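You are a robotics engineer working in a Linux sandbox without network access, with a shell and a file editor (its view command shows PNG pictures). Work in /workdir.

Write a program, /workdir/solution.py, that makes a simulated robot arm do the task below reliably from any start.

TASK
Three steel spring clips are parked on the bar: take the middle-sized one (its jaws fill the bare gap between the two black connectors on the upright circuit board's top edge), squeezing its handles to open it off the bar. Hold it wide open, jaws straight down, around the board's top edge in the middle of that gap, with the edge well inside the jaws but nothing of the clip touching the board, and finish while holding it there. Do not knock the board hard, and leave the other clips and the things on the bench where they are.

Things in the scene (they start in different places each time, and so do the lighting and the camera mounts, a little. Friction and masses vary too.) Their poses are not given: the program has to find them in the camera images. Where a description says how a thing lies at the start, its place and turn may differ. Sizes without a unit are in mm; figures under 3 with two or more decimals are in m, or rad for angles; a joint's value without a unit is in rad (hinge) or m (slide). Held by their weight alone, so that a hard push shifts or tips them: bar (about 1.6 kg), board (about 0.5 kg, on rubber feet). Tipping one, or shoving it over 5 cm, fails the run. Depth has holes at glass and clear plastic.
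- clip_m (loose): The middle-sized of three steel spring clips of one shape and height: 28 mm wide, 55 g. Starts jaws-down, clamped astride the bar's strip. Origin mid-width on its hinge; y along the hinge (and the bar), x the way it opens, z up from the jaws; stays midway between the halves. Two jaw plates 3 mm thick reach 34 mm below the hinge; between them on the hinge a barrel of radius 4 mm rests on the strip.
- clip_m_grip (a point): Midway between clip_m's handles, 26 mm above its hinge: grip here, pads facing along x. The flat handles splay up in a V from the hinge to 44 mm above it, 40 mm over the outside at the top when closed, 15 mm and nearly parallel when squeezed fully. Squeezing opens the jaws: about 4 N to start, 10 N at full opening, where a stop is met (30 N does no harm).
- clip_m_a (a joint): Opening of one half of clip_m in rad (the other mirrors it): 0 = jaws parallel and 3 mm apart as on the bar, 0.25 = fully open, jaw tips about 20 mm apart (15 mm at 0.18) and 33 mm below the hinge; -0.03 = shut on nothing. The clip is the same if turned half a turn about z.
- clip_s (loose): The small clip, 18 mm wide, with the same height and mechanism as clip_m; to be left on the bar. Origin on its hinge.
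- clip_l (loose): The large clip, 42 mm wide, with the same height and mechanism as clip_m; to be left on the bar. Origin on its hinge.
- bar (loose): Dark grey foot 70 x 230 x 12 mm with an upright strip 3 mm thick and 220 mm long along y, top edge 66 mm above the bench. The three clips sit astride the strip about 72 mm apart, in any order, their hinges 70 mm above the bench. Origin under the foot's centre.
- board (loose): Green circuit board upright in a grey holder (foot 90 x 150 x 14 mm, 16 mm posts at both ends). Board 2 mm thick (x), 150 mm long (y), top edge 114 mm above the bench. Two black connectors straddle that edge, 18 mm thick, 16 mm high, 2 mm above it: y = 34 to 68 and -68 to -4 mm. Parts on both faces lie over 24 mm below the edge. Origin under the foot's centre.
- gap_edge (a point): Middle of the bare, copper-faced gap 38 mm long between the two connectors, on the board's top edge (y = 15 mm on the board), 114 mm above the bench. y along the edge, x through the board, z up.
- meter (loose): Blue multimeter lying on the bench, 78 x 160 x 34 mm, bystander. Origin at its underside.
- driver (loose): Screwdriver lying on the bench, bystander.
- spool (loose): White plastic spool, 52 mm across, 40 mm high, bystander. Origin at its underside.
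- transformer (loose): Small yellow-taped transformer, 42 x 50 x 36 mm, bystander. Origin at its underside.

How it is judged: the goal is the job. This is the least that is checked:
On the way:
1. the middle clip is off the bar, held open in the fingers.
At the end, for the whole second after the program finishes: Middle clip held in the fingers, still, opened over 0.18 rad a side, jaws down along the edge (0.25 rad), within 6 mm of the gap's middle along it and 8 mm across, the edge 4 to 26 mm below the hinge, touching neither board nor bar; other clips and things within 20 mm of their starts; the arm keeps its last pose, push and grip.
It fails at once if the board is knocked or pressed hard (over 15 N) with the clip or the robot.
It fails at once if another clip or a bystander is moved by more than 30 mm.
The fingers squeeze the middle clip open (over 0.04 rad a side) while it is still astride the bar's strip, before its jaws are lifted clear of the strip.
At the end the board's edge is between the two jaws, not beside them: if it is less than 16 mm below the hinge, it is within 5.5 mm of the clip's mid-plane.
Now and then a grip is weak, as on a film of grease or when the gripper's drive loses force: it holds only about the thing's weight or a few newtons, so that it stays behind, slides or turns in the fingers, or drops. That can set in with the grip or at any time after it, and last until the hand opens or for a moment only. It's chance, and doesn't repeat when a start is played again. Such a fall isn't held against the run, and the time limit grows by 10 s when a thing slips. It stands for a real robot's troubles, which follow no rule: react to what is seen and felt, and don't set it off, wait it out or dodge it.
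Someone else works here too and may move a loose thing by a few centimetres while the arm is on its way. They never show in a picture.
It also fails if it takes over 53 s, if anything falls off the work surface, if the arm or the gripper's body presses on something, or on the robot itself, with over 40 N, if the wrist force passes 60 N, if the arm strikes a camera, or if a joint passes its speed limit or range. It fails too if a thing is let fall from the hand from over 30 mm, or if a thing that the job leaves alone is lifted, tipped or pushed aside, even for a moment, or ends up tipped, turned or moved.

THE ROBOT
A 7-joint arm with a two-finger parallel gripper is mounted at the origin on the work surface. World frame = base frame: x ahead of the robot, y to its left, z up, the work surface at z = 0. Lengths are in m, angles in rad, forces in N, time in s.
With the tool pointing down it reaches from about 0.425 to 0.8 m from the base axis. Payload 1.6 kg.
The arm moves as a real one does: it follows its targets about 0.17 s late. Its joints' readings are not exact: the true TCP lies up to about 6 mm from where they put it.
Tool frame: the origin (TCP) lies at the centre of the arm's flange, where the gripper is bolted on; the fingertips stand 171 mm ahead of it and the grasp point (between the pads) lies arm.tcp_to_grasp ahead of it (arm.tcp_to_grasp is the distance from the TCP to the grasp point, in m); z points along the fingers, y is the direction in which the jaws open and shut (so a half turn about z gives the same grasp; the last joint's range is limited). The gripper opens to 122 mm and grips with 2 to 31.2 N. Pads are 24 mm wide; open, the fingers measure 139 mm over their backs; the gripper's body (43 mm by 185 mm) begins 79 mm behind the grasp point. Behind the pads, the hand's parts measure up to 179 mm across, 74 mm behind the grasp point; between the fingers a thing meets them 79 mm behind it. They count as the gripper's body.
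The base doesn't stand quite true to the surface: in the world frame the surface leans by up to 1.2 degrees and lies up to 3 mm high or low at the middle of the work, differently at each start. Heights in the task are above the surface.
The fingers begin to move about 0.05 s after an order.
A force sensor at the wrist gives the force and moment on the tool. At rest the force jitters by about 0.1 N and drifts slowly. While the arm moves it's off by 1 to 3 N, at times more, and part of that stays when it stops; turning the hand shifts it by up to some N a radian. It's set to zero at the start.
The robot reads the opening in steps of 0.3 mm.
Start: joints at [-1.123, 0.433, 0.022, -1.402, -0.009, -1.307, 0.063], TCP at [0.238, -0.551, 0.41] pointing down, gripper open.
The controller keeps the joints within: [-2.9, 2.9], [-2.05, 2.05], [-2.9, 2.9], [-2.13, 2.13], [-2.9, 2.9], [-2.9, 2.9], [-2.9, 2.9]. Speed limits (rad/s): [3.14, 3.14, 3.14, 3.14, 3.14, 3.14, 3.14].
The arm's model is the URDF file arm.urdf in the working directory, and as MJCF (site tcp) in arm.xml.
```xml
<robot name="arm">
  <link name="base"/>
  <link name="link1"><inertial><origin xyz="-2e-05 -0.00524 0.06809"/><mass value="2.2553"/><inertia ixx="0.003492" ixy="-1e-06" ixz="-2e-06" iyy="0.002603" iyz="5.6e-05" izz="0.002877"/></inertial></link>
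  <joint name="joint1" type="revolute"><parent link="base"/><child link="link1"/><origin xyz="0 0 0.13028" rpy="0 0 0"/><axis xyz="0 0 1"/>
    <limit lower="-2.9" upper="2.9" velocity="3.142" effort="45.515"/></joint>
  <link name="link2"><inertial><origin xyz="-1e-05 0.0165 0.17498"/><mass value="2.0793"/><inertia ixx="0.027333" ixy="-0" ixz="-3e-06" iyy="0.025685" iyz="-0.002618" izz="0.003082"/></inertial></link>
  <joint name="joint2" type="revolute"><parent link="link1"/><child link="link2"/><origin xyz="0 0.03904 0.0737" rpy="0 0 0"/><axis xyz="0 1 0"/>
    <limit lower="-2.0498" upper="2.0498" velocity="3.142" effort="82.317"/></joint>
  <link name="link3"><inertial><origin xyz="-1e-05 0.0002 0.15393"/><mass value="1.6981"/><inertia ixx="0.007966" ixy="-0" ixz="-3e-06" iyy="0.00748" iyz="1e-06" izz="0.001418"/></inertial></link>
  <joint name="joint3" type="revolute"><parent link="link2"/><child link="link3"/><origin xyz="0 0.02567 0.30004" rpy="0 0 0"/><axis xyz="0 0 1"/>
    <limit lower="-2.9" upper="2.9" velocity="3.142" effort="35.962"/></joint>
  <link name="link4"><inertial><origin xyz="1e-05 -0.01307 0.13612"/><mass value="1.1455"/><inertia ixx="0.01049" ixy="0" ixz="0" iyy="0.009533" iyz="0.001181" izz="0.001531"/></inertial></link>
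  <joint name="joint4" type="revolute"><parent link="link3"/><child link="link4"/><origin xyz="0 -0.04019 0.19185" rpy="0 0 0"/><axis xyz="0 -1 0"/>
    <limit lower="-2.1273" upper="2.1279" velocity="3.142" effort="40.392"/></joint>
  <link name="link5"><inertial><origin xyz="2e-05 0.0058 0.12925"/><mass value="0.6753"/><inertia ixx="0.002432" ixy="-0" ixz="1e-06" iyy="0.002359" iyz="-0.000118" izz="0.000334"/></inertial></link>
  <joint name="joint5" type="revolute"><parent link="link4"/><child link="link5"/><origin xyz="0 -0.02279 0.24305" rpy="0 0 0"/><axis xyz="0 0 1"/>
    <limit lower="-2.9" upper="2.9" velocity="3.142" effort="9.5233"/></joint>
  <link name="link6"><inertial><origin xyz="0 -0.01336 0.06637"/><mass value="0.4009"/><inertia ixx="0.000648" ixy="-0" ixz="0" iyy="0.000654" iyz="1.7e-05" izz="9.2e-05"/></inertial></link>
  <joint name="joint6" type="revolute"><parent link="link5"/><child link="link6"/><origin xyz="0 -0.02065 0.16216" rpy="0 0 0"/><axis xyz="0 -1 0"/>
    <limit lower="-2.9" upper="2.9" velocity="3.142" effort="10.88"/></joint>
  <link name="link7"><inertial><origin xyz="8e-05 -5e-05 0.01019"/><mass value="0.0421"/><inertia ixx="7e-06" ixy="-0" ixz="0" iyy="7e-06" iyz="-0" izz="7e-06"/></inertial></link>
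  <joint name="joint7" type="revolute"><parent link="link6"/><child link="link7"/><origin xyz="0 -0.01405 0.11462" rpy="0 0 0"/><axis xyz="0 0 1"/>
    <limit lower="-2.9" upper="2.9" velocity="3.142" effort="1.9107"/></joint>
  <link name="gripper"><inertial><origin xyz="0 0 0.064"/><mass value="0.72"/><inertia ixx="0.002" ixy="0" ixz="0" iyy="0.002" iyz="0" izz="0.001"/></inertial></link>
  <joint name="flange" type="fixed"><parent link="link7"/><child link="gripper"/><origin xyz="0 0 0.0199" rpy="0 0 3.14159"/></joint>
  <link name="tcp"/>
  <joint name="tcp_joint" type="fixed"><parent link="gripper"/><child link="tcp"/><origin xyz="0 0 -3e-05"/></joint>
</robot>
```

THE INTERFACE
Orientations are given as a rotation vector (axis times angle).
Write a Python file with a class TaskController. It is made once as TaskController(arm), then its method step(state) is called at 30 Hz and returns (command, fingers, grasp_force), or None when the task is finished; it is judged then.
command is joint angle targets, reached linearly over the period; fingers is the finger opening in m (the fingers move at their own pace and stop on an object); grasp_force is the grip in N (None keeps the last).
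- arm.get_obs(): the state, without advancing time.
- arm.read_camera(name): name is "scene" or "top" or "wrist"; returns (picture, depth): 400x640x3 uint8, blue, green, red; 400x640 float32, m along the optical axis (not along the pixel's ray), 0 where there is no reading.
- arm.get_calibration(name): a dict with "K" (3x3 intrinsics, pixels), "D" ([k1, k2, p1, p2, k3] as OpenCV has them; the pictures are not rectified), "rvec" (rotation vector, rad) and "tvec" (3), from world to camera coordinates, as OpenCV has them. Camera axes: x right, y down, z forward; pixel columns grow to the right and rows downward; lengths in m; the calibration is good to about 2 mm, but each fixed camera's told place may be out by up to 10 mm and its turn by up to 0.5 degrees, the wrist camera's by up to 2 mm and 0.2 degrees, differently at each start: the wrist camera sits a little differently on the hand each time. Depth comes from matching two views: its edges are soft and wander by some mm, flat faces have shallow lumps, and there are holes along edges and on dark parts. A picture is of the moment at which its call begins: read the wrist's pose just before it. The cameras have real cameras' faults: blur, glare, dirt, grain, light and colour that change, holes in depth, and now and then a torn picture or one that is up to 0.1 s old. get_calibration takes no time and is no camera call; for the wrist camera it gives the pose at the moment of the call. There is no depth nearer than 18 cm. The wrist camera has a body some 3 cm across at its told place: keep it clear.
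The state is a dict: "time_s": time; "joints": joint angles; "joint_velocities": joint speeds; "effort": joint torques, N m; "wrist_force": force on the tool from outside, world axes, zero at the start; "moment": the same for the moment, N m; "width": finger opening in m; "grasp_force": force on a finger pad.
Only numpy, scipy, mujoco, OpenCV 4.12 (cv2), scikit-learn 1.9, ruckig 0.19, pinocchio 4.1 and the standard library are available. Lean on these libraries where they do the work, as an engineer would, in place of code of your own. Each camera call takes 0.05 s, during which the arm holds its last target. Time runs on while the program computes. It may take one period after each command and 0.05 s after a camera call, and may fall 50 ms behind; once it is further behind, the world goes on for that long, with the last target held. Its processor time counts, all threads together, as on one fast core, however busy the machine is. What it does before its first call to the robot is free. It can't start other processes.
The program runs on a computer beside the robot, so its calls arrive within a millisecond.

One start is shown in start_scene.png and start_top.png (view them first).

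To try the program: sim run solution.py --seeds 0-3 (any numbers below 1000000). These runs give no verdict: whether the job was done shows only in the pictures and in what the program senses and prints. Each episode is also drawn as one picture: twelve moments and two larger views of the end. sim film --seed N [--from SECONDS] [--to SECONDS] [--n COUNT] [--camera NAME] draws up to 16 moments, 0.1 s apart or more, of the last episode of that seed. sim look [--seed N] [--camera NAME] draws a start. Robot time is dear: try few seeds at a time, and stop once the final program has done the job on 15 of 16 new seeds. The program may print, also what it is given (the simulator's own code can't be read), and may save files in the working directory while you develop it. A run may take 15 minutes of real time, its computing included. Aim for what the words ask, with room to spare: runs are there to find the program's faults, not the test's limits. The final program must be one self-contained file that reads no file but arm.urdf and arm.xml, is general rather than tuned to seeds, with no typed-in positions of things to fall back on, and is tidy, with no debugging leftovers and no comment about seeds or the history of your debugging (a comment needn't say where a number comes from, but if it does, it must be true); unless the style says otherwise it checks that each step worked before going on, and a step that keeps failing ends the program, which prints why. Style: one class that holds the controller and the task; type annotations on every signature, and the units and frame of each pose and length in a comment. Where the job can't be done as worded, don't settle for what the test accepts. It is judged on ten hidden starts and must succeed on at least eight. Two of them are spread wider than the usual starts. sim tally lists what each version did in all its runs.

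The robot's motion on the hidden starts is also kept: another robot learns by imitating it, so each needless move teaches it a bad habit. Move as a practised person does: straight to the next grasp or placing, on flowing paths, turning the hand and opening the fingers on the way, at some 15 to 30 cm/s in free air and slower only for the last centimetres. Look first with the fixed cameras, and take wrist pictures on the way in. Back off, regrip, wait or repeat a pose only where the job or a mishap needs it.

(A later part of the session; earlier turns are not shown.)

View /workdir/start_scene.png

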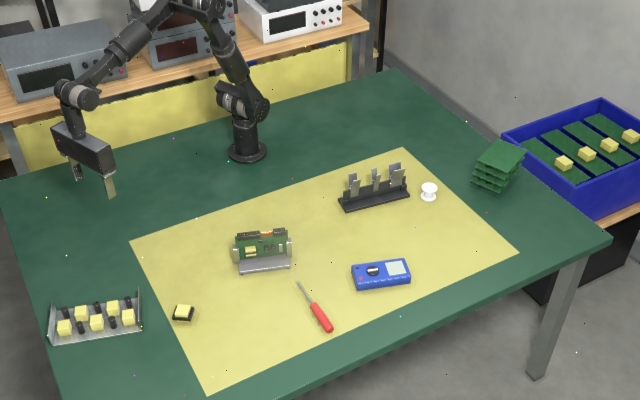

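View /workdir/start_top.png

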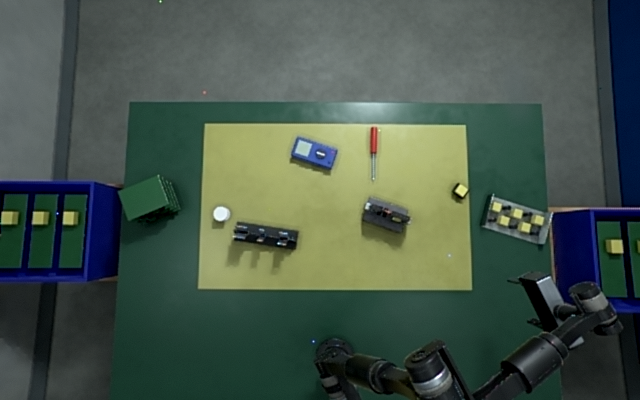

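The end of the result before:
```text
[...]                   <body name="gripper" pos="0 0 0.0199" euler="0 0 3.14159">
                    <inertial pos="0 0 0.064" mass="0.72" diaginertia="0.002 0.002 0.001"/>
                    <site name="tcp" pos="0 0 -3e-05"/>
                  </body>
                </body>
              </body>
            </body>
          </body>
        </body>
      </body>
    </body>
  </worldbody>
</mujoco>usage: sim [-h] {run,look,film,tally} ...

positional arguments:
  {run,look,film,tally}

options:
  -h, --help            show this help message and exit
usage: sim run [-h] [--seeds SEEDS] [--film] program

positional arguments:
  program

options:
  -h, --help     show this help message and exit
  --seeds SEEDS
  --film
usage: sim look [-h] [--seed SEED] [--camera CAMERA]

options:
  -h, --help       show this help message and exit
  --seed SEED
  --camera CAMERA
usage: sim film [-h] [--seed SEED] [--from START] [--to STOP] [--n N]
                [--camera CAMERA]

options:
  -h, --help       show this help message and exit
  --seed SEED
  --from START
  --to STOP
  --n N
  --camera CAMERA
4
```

```bash
cd /workdir; mkdir -p dev data; cat > dev/grab.py <<'E'
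import numpy as np, pickle, time, os
class TaskController:
    def __init__(s, arm):
        s.arm=arm
        print([a for a in dir(arm) if not a.startswith('_')], arm.tcp_to_grasp)
    def step(s, st):
        d={'st':st}
        for n in ('top','scene','wrist'):
            d[n]=(s.arm.get_calibration(n),)+tuple(s.arm.read_camera(n))
        print(st, {n:d[n][0] for n in ('top','scene','wrist')})
        pickle.dump(d,open('/workdir/data/start_%d.pkl'%(time.time_ns()),'wb'))
        return None
E
sim run dev/grab.py --seeds 0-5; ls -la data pics; sim tally
```

```text
seed 0: ran (1.45 s)
  peaks (forces smoothed over 0.04 s; joint_speed as a share of its limit): {'wrist_N': 0.16, 'joint_speed': 0.0}
  printed:
    ['MotionError', 'get_calibration', 'get_obs', 'read_camera', 'tcp_to_grasp'] 0.1597
    {'time_s': 0.0, 'joints': array([-1.1184594 ,  0.43316321,  0.02596186, -1.40940262, -0.00376951,
           -1.30538186,  0.06656563]), 'joint_velocities': array([-0.00206489, -0.00263097, -0.00183169,  0.00018877,  0.00024012,
            0.00129613, -0.00116226]), 'effort': array([ -0.3497859 , -25.58377301,  -0.88197143,   7.8316085 ,
            -0.38956571,  -0.17003294,   0.06767976]), 'wrist_force': array([0., 0., 0.]), 'moment': array([-0.00150088, -0.00097082, -0.00225756]), 'grasp_force': 0.0, 'width': 0.12204} {'top': {'K': array([[355.48888889,   0.        , 319.5       ],
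           [  0.        , 355.48888889, 199.5       ],
           [  0.        ,   0.        ,   1.        ]]), 'D': array([-0.05,  0.06,  0.  ,  0.  ,  0.  ]), 'rvec': array([ 2.13165562, -2.15495256,  0.14313667]), 'tvec': array([0.04421805, 0.59308259, 1.24888411])}, 'scene': {'K': array([[662.2,   0. , 337.2],
           [  0. , 662.2, 217.1],
           [  0. ,   0. ,   1. ]]), 'D': array([0.0486, 0.    , 0.    , 0.    , 0.    ]), 'rvec': array([ 2.06442197,  1.16099951, -0.49203547]), 'tvec': array([-0.34958284, -0.23641995,  2.36641752])}, 'wrist': {'K': array([[406.37777778,   0.        , 323.25555556],
           [  0.        , 406.37777778, 197.54444444],
           [  0.        ,   0.        ,   1.        ]]), 'D': array([0., 0., 0., 0., 0.]), 'rvec': array([-0.62159035,  2.98266928,  0.47347252]), 'tvec': array([-0.00433616,  0.52810622,  0.57724869])}}
seed 1: ran (1.45 s)
  peaks (forces smoothed over 0.04 s; joint_speed as a share of its limit): {'wrist_N': 0.27, 'joint_speed': 0.01}
  printed:
    ['MotionError', 'get_calibration', 'get_obs', 'read_camera', 'tcp_to_grasp'] 0.1597
    {'time_s': 0.0, 'joints': array([-1.12695042,  0.433147  ,  0.02545375, -1.4092595 , -0.00402338,
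           -1.30450711,  0.06395945]), 'joint_velocities': array([-0.00589962, -0.002197  , -0.00527205, -0.00104396, -0.01609653,
           -0.00057314,  0.01047255]), 'effort': array([  0.08697466, -25.61415854,  -0.7977185 ,   7.82501275,
            -0.31700621,  -0.15631324,   0.06646288]), 'wrist_force': array([0., 0., 0.]), 'moment': array([ 0.00222778, -0.00509706,  0.00150802]), 'grasp_force': 0.0, 'width': 0.12204} {'top': {'K': array([[355.48888889,   0.        , 319.5       ],
           [  0.        , 355.48888889, 199.5       ],
           [  0.        ,   0.        ,   1.        ]]), 'D': array([-0.05,  0.06,  0.  ,  0.  ,  0.  ]), 'rvec': array([ 2.12791717, -2.17153209,  0.14080749]), 'tvec': array([0.07055256, 0.58427659, 1.27162039])}, 'scene': {'K': array([[662.2,   0. , 337.2],
           [  0. , 662.2, 217.1],
           [  0. ,   0. ,   1. ]]), 'D': array([0.0486, 0.    , 0.    , 0.    , 0.    ]), 'rvec': array([ 2.0582438 ,  1.13538079, -0.51229159]), 'tvec': array([-0.3610438 , -0.23905023,  2.35269766])}, 'wrist': {'K': array([[406.37777778,   0.        , 323.25555556],
           [  0.        , 406.37777778, 197.54444444],
           [  0.        ,   0.        ,   1.        ]]), 'D': array([0., 0., 0., 0., 0.]), 'rvec': array([-0.61379711,  2.9857596 ,  0.47261159]), 'tvec': array([-0.00570478,  0.52874228,  0.57694431])}}
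seed 2: ran (1.45 s)
  peaks (forces smoothed over 0.04 s; joint_speed as a share of its limit): {'wrist_N': 2.41, 'joint_speed': 0.02}
  printed:
    ['MotionError', 'get_calibration', 'get_obs', 'read_camera', 'tcp_to_grasp'] 0.1597
    {'time_s': 0.0, 'joints': array([-1.11922974,  0.44304275,  0.0258755 , -1.4107213 , -0.00349434,
           -1.3038387 ,  0.0650519 ]), 'joint_velocities': array([ 0.01886512, -0.01595447, -0.0037918 ,  0.01235476, -0.00439861,
           -0.00684097,  0.00090251]), 'effort': array([-4.54721312e-01, -1.72463536e+01, -1.08632801e+00,  7.97143532e+00,
           -3.60895352e-01, -1.78727143e-01, -7.44468622e-03]), 'wrist_force': array([0., 0., 0.]), 'moment': array([ 0.00056106,  0.00292708, -0.0015942 ]), 'grasp_force': 0.0, 'width': 0.12204} {'top': {'K': array([[355.48888889,   0.        , 319.5       ],
           [  0.        , 355.48888889, 199.5       ],
           [  0.        ,   0.        ,   1.        ]]), 'D': array([-0.05,  0.06,  0.  ,  0.  ,  0.  ]), 'rvec': array([ 2.16187893, -2.13062744,  0.17395026]), 'tvec': array([0.03089833, 0.59781445, 1.26910368])}, 'scene': {'K': array([[662.2,   0. , 337.2],
           [  0. , 662.2, 217.1],
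           [  0. ,   0. ,   1. ]]), 'D': array([0.0486, 0.    , 0.    , 0.    , 0.    ]), 'rvec': array([ 2.07607908,  1.15366228, -0.50408001]), 'tvec': array([-0.34802759, -0.25899992,  2.36080158])}, 'wrist': {'K': array([[406.37777778,   0.        , 323.25555556],
           [  0.        , 406.37777778, 197.54444444],
           [  0.        ,   0.        ,   1.        ]]), 'D': array([0., 0., 0., 0., 0.]), 'rvec': array([-0.62365217,  2.97882671,  0.48307503]), 'tvec': array([-0.00524051,  0.52771028,  0.57596468])}}
seed 3: ran (1.45 s)
  peaks (forces smoothed over 0.04 s; joint_speed as a share of its limit): {'wrist_N': 0.39, 'joint_speed': 0.02}
  printed:
    ['MotionError', 'get_calibration', 'get_obs', 'read_camera', 'tcp_to_grasp'] 0.1597
    {'time_s': 0.0, 'joints': array([-1.11944681,  0.43316556,  0.02553933, -1.40943312, -0.00361708,
           -1.30434176,  0.06517733]), 'joint_velocities': array([ 0.00480433, -0.0009014 , -0.00324805, -0.00236127, -0.01087876,
            0.00488652,  0.00302347]), 'effort': array([ -0.57630895, -25.82917553,  -1.13432346,   7.74446339,
            -0.41968147,   0.04031978,   0.08188063]), 'wrist_force': array([0., 0., 0.]), 'moment': array([-0.00148269, -0.0020612 , -0.00315194]), 'grasp_force': 0.0, 'width': 0.12204} {'top': {'K': array([[355.48888889,   0.        , 319.5       ],
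           [  0.        , 355.48888889, 199.5       ],
           [  0.        ,   0.        ,   1.        ]]), 'D': array([-0.05,  0.06,  0.  ,  0.  ,  0.  ]), 'rvec': array([ 2.16869447, -2.11958806,  0.13738935]), 'tvec': array([0.04806448, 0.57101405, 1.27283095])}, 'scene': {'K': array([[662.2,   0. , 337.2],
           [  0. , 662.2, 217.1],
           [  0. ,   0. ,   1. ]]), 'D': array([0.0486, 0.    , 0.    , 0.    , 0.    ]), 'rvec': array([ 2.08652919,  1.1751054 , -0.48547787]), 'tvec': array([-0.33465624, -0.28413485,  2.3589383 ])}, 'wrist': {'K': array([[406.37777778,   0.        , 323.25555556],
           [  0.        , 406.37777778, 197.54444444],
           [  0.        ,   0.        ,   1.        ]]), 'D': array([0., 0., 0., 0., 0.]), 'rvec': array([-0.62495098,  2.98273858,  0.47220498]), 'tvec': array([-0.0048402 ,  0.52881075,  0.5768139 ])}}
seed 4: ran (1.45 s)
  peaks (forces smoothed over 0.04 s; joint_speed as a share of its limit): {'wrist_N': 0.21, 'joint_speed': 0.0}
  printed:
    ['MotionError', 'get_calibration', 'get_obs', 'read_camera', 'tcp_to_grasp'] 0.1597
    {'time_s': 0.0, 'joints': array([-1.12677814,  0.43317003,  0.02575888, -1.40931088, -0.00604321,
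           -1.30418167,  0.06366481]), 'joint_velocities': array([ 0.00496527, -0.0024316 ,  0.00446846,  0.00122482,  0.00965307,
            0.00067937,  0.00242308]), 'effort': array([  0.18856761, -25.82613379,  -0.83759501,   7.76432425,
            -0.41508884,  -0.17534011,  -0.02961917]), 'wrist_force': array([0., 0., 0.]), 'moment': array([ 0.00585446, -0.00420492,  0.00628702]), 'grasp_force': 0.0, 'width': 0.12204} {'top': {'K': array([[355.48888889,   0.        , 319.5       ],
           [  0.        , 355.48888889, 199.5       ],
           [  0.        ,   0.        ,   1.        ]]), 'D': array([-0.05,  0.06,  0.  ,  0.  ,  0.  ]), 'rvec': array([ 2.15228198, -2.13422959,  0.14042808]), 'tvec': array([0.05445392, 0.5903678 , 1.2718975 ])}, 'scene': {'K': array([[662.2,   0. , 337.2],
           [  0. , 662.2, 217.1],
           [  0. ,   0. ,   1. ]]), 'D': array([0.0486, 0.    , 0.    , 0.    , 0.    ]), 'rvec': array([ 2.06450423,  1.14823497, -0.53714912]), 'tvec': array([-0.34421133, -0.20933729,  2.37255138])}, 'wrist': {'K': array([[406.37777778,   0.        , 323.25555556],
           [  0.        , 406.37777778, 197.54444444],
           [  0.        ,   0.        ,   1.        ]]), 'D': array([0., 0., 0., 0., 0.]), 'rvec': array([-0.61395018,  2.98381699,  0.47082009]), 'tvec': array([-0.00738873,  0.52911247,  0.57678976])}}
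seed 5: ran (1.45 s)
  peaks (forces smoothed over 0.04 s; joint_speed as a share of its limit): {'wrist_N': 0.3, 'joint_speed': 0.0}
  printed:
    ['MotionError', 'get_calibration', 'get_obs', 'read_camera', 'tcp_to_grasp'] 0.1597
    {'time_s': 0.0, 'joints': array([-1.11862464,  0.43319951,  0.02554618, -1.40957844, -0.0040281 ,
           -1.31016702,  0.06663947]), 'joint_velocities': array([-0.0018062 , -0.00326048,  0.00092355,  0.00076445,  0.00720199,
           -0.00172903, -0.00352108]), 'effort': array([ -0.36488124, -25.52434705,  -0.98664502,   7.82104645,
            -0.41890472,  -0.15790182,   0.09766892]), 'wrist_force': array([0., 0., 0.]), 'moment': array([-0.00049477,  0.00132434,  0.00212293]), 'grasp_force': 0.0, 'width': 0.12204} {'top': {'K': array([[355.48888889,   0.        , 319.5       ],
           [  0.        , 355.48888889, 199.5       ],
           [  0.        ,   0.        ,   1.        ]]), 'D': array([-0.05,  0.06,  0.  ,  0.  ,  0.  ]), 'rvec': array([ 2.1286179 , -2.16927341,  0.14940807]), 'tvec': array([0.05141988, 0.57906661, 1.25755048])}, 'scene': {'K': array([[662.2,   0. , 337.2],
           [  0. , 662.2, 217.1],
           [  0. ,   0. ,   1. ]]), 'D': array([0.0486, 0.    , 0.    , 0.    , 0.    ]), 'rvec': array([ 2.04908094,  1.17449293, -0.48484434]), 'tvec': array([-0.33683472, -0.25993062,  2.36303344])}, 'wrist': {'K': array([[406.37777778,   0.        , 323.25555556],
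           [  0.        , 406.37777778, 197.54444444],
           [  0.        ,   0.        ,   1.        ]]), 'D': array([0., 0., 0., 0., 0.]), 'rvec': array([-0.6212836 ,  2.98036096,  0.48056955]), 'tvec': array([-0.00439228,  0.5246716 ,  0.57915018])}}
6 run
data:
total 31520
drwxr-xr-x 2 agent agent    4096 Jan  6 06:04 .
drwxr-xr-x 5 agent agent    4096 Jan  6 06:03 ..
-rw-r--r-- 1 agent agent 5377891 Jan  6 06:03 start_1799215426191259599.pkl
-rw-r--r-- 1 agent agent 5377891 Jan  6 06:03 start_1799215427492160333.pkl
-rw-r--r-- 1 agent agent 5377891 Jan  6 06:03 start_1799215427827283707.pkl
-rw-r--r-- 1 agent agent 5377891 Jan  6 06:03 start_1799215427907604488.pkl
-rw-r--r-- 1 agent agent 5377891 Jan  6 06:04 start_1799215450231763955.pkl
-rw-r--r-- 1 agent agent 5377891 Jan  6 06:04 start_1799215451220894414.pkl

pics:
total 8
drwxr-xr-x 2 agent agent 4096 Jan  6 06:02 .
drwxr-xr-x 5 agent agent 4096 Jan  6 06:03 ..
version 1, dev/grab.py: 6 runs, on seeds 0-5; peak wrist force 2 N, highest fall 0 mm, largest shift of a thing to be left alone 0 mm
The program as it stands hasn't run.
```

```bash
cd /workdir; cat > dev/v1.py <<'E'
import numpy as np, pickle, glob, cv2, mujoco
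from scipy.spatial.transform import Rotation as Ro
np.set_printoptions(precision=4,suppress=True)
m=mujoco.MjModel.from_xml_path('arm.xml'); dd=mujoco.MjData(m)
def cloud(c,dep):
    u,v=np.meshgrid(np.arange(640),np.arange(400))
    n=cv2.undistortPoints(np.stack([u,v],-1).reshape(-1,1,2).astype(np.float32),c['K'],c['D']).reshape(400,640,2)
    p=np.dstack([n*dep[...,None],dep]); R=cv2.Rodrigues(c['rvec'])[0]
    return (p-c['tvec'])@R
rows=[];r2=[]
for f in sorted(glob.glob('data/start*')):
    d=pickle.load(open(f,'rb'))
    dd.qpos[:]=d['st']['joints']; mujoco.mj_kinematics(m,dd); R=dd.site_xmat[0].reshape(3,3); p=dd.site_xpos[0]
    c=d['wrist'][0]; Rc=cv2.Rodrigues(c['rvec'])[0]
    print(R.T@(-Rc.T@c['tvec']-p)); print(R.T@Rc.T)
    c,im,dep=d['top']; P=cloud(c,dep)
    h=cv2.applyColorMap(np.clip((P[...,2]+.02)/.16*255,0,255).astype(np.uint8),cv2.COLORMAP_TURBO); h[dep==0]=0
    rows.append(cv2.resize(np.hstack([im[110:310,170:500],h[110:310,170:500]]),None,fx=1.5,fy=1.5,interpolation=cv2.INTER_NEAREST))
    c,im,dep=d['scene']; P=cloud(c,dep)
    h=cv2.applyColorMap(np.clip((P[...,2]+.02)/.16*255,0,255).astype(np.uint8),cv2.COLORMAP_TURBO); h[dep==0]=0
    r2.append(cv2.resize(np.hstack([im[130:330,160:490],h[130:330,160:490]]),None,fx=1.5,fy=1.5,interpolation=cv2.INTER_NEAREST))
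print(R,p)
cv2.imwrite('data/a.png',np.hstack([np.vstack(rows[:3]),np.vstack(rows[3:])]))
cv2.imwrite('data/b.png',np.hstack([np.vstack(r2[:3]),np.vstack(r2[3:])]))
cv2.imwrite('data/c.png',d['wrist'][1])
E
python3 dev/v1.py
```

View /workdir/data/a.png

View /workdir/data/b.png

View /workdir/data/c.png

```text
[0.0821 0.0103 0.0196]
[[-0.0003 -0.9532 -0.3022]
 [ 1.     -0.0007  0.0012]
 [-0.0013 -0.3022  0.9532]]
[0.0821 0.0097 0.0197]
[[ 0.0005 -0.9532 -0.3024]
 [ 1.      0.0003  0.0008]
 [-0.0007 -0.3024  0.9532]]
[0.0821 0.009  0.0197]
[[ 0.0018 -0.9532 -0.3023]
 [ 1.      0.0015  0.0012]
 [-0.0007 -0.3023  0.9532]]
[0.0822 0.0095 0.0181]
[[ 0.001  -0.9541 -0.2994]
 [ 1.      0.0005  0.0016]
 [-0.0014 -0.2994  0.9541]]
[0.0821 0.0101 0.0196]
[[-0.0001 -0.9532 -0.3022]
 [ 1.     -0.0004  0.001 ]
 [-0.001  -0.3022  0.9532]]
[0.0821 0.0098 0.0196]
[[ 0.0004 -0.9532 -0.3022]
 [ 1.      0.0001  0.0008]
 [-0.0008 -0.3022  0.9532]]
[[ 0.3985 -0.9172  0.0009]
 [-0.9171 -0.3984  0.0131]
 [-0.0116 -0.0061 -0.9999]] [ 0.2414 -0.5469  0.4062]
```

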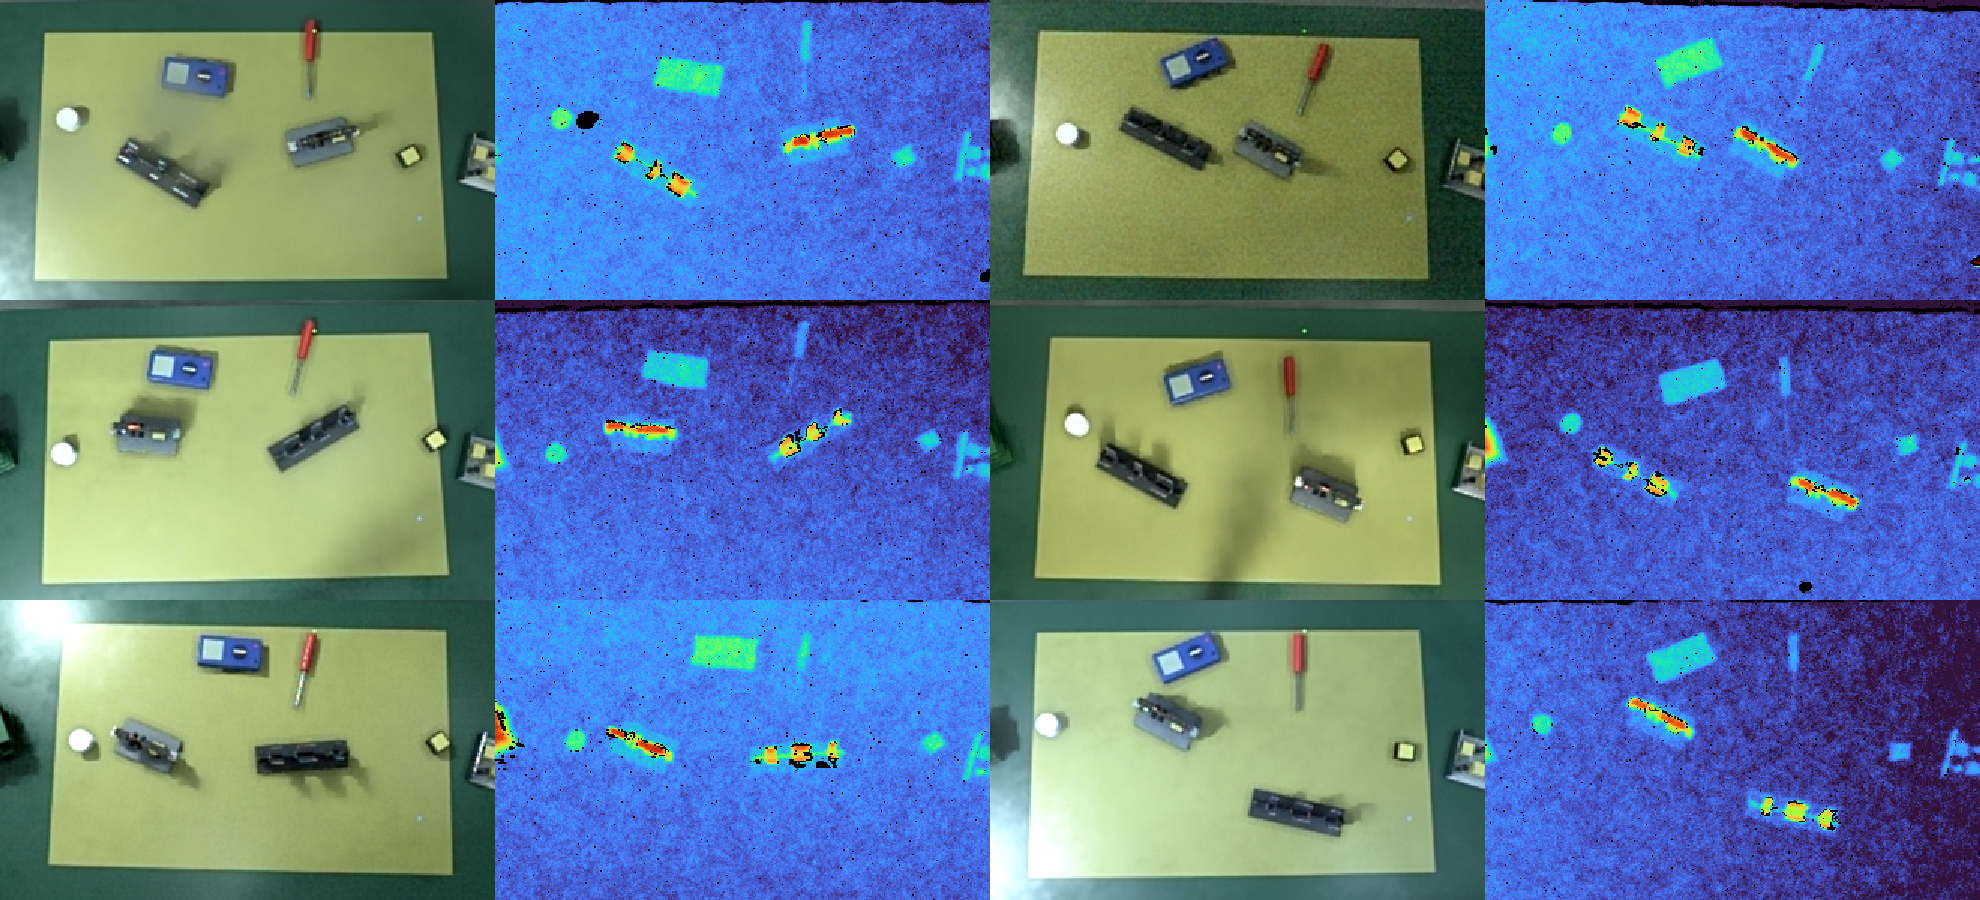

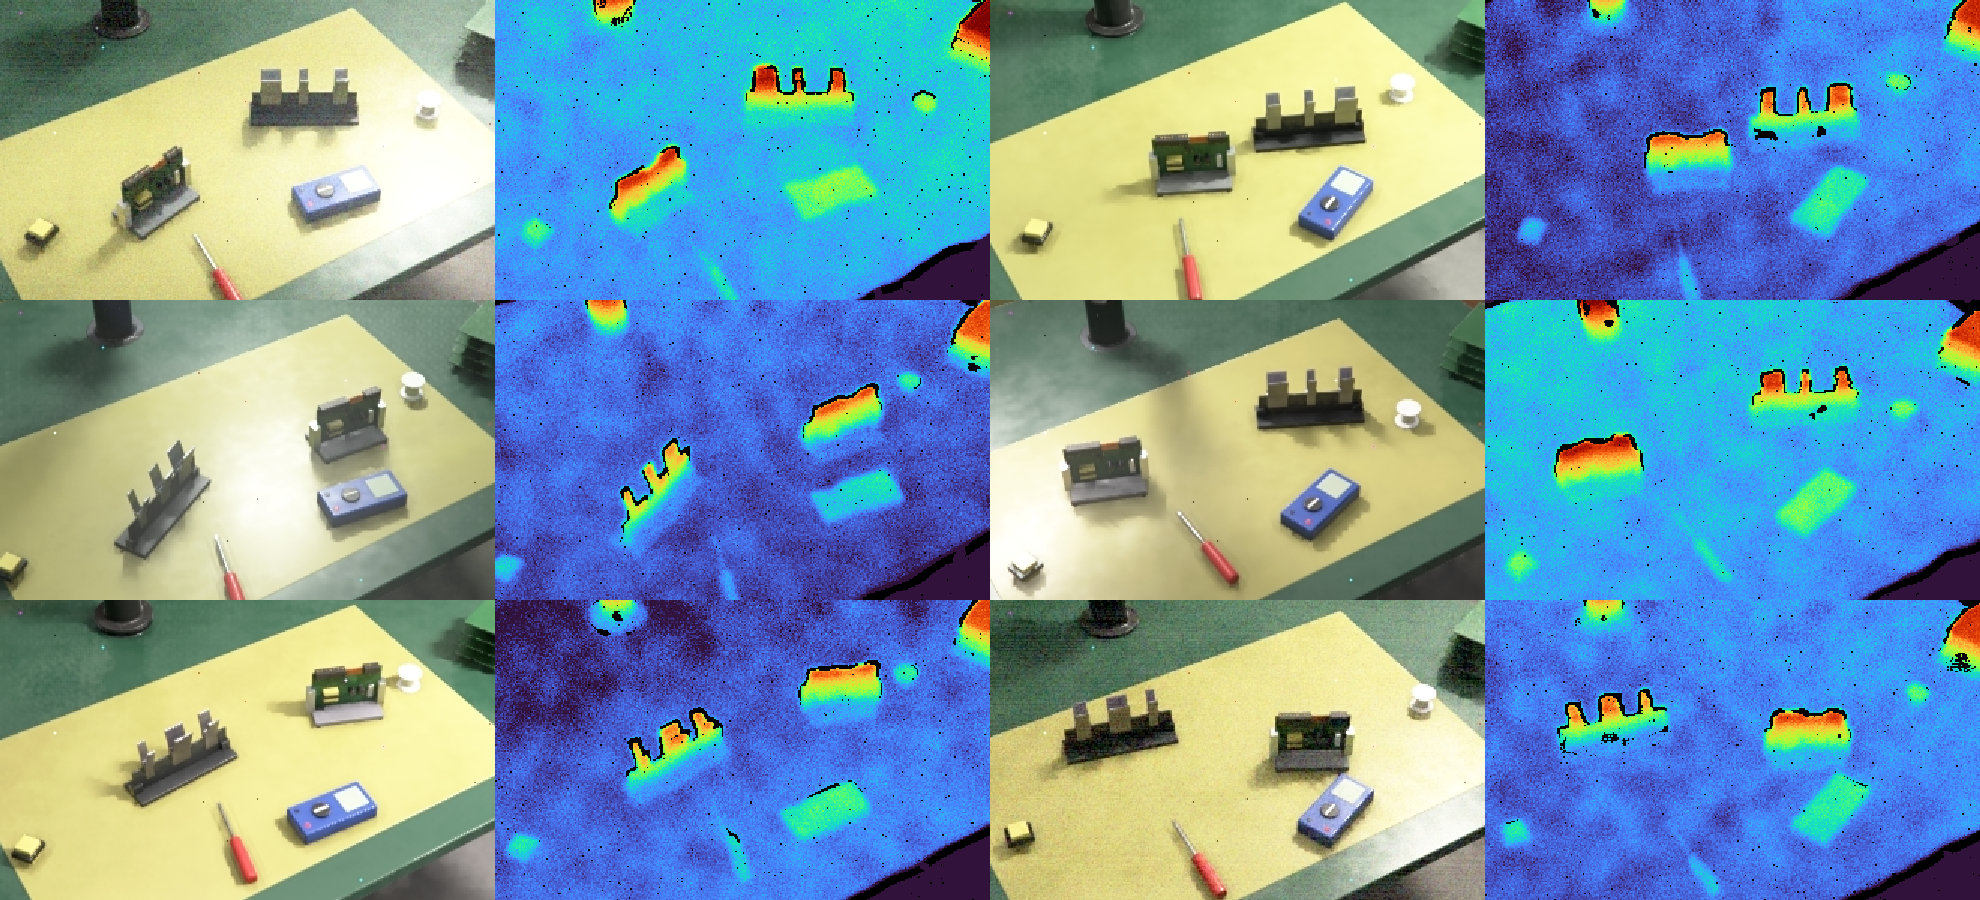

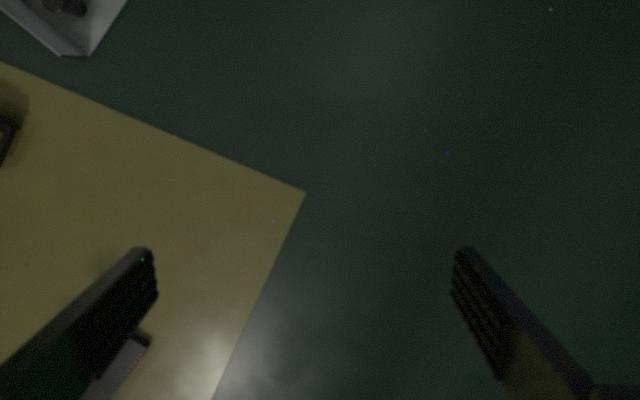

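```bash
cd /workdir; cat > dev/probe.py <<'E'
import numpy as np, pickle, time, cv2, mujoco
from scipy.spatial.transform import Rotation as Ro
from scipy import ndimage
np.set_printoptions(precision=4,suppress=True,linewidth=200)
class TaskController:
    def __init__(s, arm):
        s.m=mujoco.MjModel.from_xml_path('arm.xml'); s.d=mujoco.MjData(s.m)
        s.arm=arm; s.g=s.run(); s.log=[]; s.tr=[]; s.w=0.07; s.f=20
    def fk(s,q):
        s.d.qpos[:]=q; mujoco.mj_kinematics(s.m,s.d); R=s.d.site_xmat[0].reshape(3,3).copy(); return s.d.site_xpos[0]+R[:,2]*.1597,R
    def ik(s,x,q):
        Rt=Ro.from_euler('z',x[3]).as_matrix()@np.diag([1,-1,-1.]); q=q.copy()
        for i in range(5):
            p,R=s.fk(q); mujoco.mj_comPos(s.m,s.d); J=np.zeros((6,7)); mujoco.mj_jac(s.m,s.d,J[:3],J[3:],p,s.m.site_bodyid[0])
            e=np.r_[x[:3]-p,Ro.from_matrix(Rt@R.T).as_rotvec()]
            q+=J.T@np.linalg.solve(J@J.T+1e-5*np.eye(6),e)
        return q
    def move(s,x,T):
        x=np.array(x); a=s.x.copy(); n=int(T*30)
        for i in range(1,n+1):
            u=i/n; s.x=a+(x-a)*u**3*(10-15*u+6*u*u); s.q=s.ik(s.x,s.q); yield
    def wait(s,T):
        for i in range(int(T*30)): yield
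    def snap(s,tag,n='wrist'):
        s.log.append((tag,n,s.arm.get_obs(),s.arm.get_calibration(n))+tuple(s.arm.read_camera(n)))
    def run(s):
        s.q=s.st['joints'].copy(); p,R=s.fk(s.q); s.x=np.r_[p,np.arctan2(R[1,0],R[0,0])]
        s.snap('start','top'); _,_,_,c,im,dep=s.log[-1]; s.snap('start','scene')
        u,v=np.meshgrid(np.arange(640),np.arange(400))
        n=cv2.undistortPoints(np.stack([u,v],-1).reshape(-1,1,2).astype(np.float32),c['K'],c['D']).reshape(400,640,2)
        P=(np.dstack([n*dep[...,None],dep])-c['tvec'])@cv2.Rodrigues(c['rvec'])[0]
        ok=(dep>0)&(P[...,0]>.3)&(P[...,0]<.85)&(abs(P[...,1])<.42)
        t=P[ok&(abs(P[...,2])<.025)]
        for k in range(3):
            A=np.c_[t[:,:2],np.ones(len(t))]; pl=np.linalg.lstsq(A,t[:,2],rcond=None)[0]; t=t[abs(A@pl-t[:,2])<.008]
        h=P[...,2]-P[...,:2]@pl[:2]-pl[2]; mk=ok&(h>.06)&(h<.14)
        lab,k=ndimage.label(ndimage.binary_dilation(mk,iterations=7)); o=[]
        for i in range(1,k+1):
            pts=P[mk&(lab==i)]
            if len(pts)<100: continue
            c0=pts[:,:2].mean(0); ax=np.linalg.svd(pts[:,:2]-c0,full_matrices=False)[2][0]; ax*=-np.sign(ax[1])
            a=(pts[:,:2]-c0)@ax; lo,hi=np.percentile(a,[1,99]); o.append((hi-lo,c0+ax*(lo+hi)/2,np.arctan2(ax[1],ax[0])))
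        o.sort(key=lambda e:-e[0]); print(pl,o)
        for nm,(L,c0,yaw) in sorted(zip(('bar','board'),o),key=lambda e:e[1][1][1]):
            zs=(.27,.21,.17,.14) if nm=='bar' else (.3,.25,.21,.18)
            for i,z in enumerate(zs):
                yield from s.move([*c0,z,yaw],2.5 if i==0 else .7); yield from s.wait(.5); s.snap(nm)
            yield from s.move([*c0,.25,yaw],.7)
    def step(s, st):
        s.st=st
        try: next(s.g)
        except StopIteration:
            pickle.dump((s.log,s.tr),open('/workdir/data/probe_%d.pkl'%(time.time_ns()),'wb')); return None
        s.tr.append((st,s.q.copy(),s.x.copy()))
        return s.q,s.w,s.f
E
sim run dev/probe.py --seeds 0,2
cat > dev/v2.py <<'E'
import numpy as np, pickle, glob, cv2,sys
def cloud(c,dep):
    u,v=np.meshgrid(np.arange(640),np.arange(400))
    n=cv2.undistortPoints(np.stack([u,v],-1).reshape(-1,1,2).astype(np.float32),c['K'],c['D']).reshape(400,640,2)
    p=np.dstack([n*dep[...,None],dep]); R=cv2.Rodrigues(c['rvec'])[0]
    return (p-c['tvec'])@R
for j,f in enumerate(sorted(glob.glob('data/probe*'))):
    log,tr=pickle.load(open(f,'rb')); rows=[]
    for tag,n,st,c,im,dep in log[2:]:
        P=cloud(c,dep)
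        h=cv2.applyColorMap(np.clip((P[...,2]+.02)/.16*255,0,255).astype(np.uint8),cv2.COLORMAP_TURBO); h[dep==0]=0
        rows.append(np.hstack([im[:,80:560],h[:,80:560]]))
    cv2.imwrite(f'data/p{j}.png',np.hstack([np.vstack(rows[:4]),np.vstack(rows[4:])]))
E
python3 dev/v2.py
```

View /workdir/data/p0.png

View /workdir/data/p1.png

```text
seed 0: ran (16.4 s)
  peaks (forces smoothed over 0.04 s; joint_speed as a share of its limit): {'wrist_N': 1.39, 'joint_speed': 0.34}
  printed:
    [-0.0017  0.0128  0.0057] [(np.float64(0.1595068580119205), array([ 0.5774, -0.196 ]), np.float64(-1.353989540682326)), (np.float64(0.09034103514823229), array([0.4854, 0.1564]), np.float64(-2.1101764176365387))]
seed 2: ran (16.4 s)
  peaks (forces smoothed over 0.04 s; joint_speed as a share of its limit): {'wrist_N': 2.62, 'joint_speed': 0.48}; upsets: ['board was moved 19 mm at 4.6 s']
  printed:
    [ 0.0068  0.0156 -0.0003] [(np.float64(0.1575913993384538), array([ 0.5641, -0.0956]), np.float64(-2.0739277433839947)), (np.float64(0.10503470922327202), array([0.6171, 0.2024]), np.float64(-2.0467024906496025))]
seed 0 drawn, picture: /workdir/pics/film_8_0.png
seed 2 drawn, picture: /workdir/pics/film_8_2.png
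2 run
```

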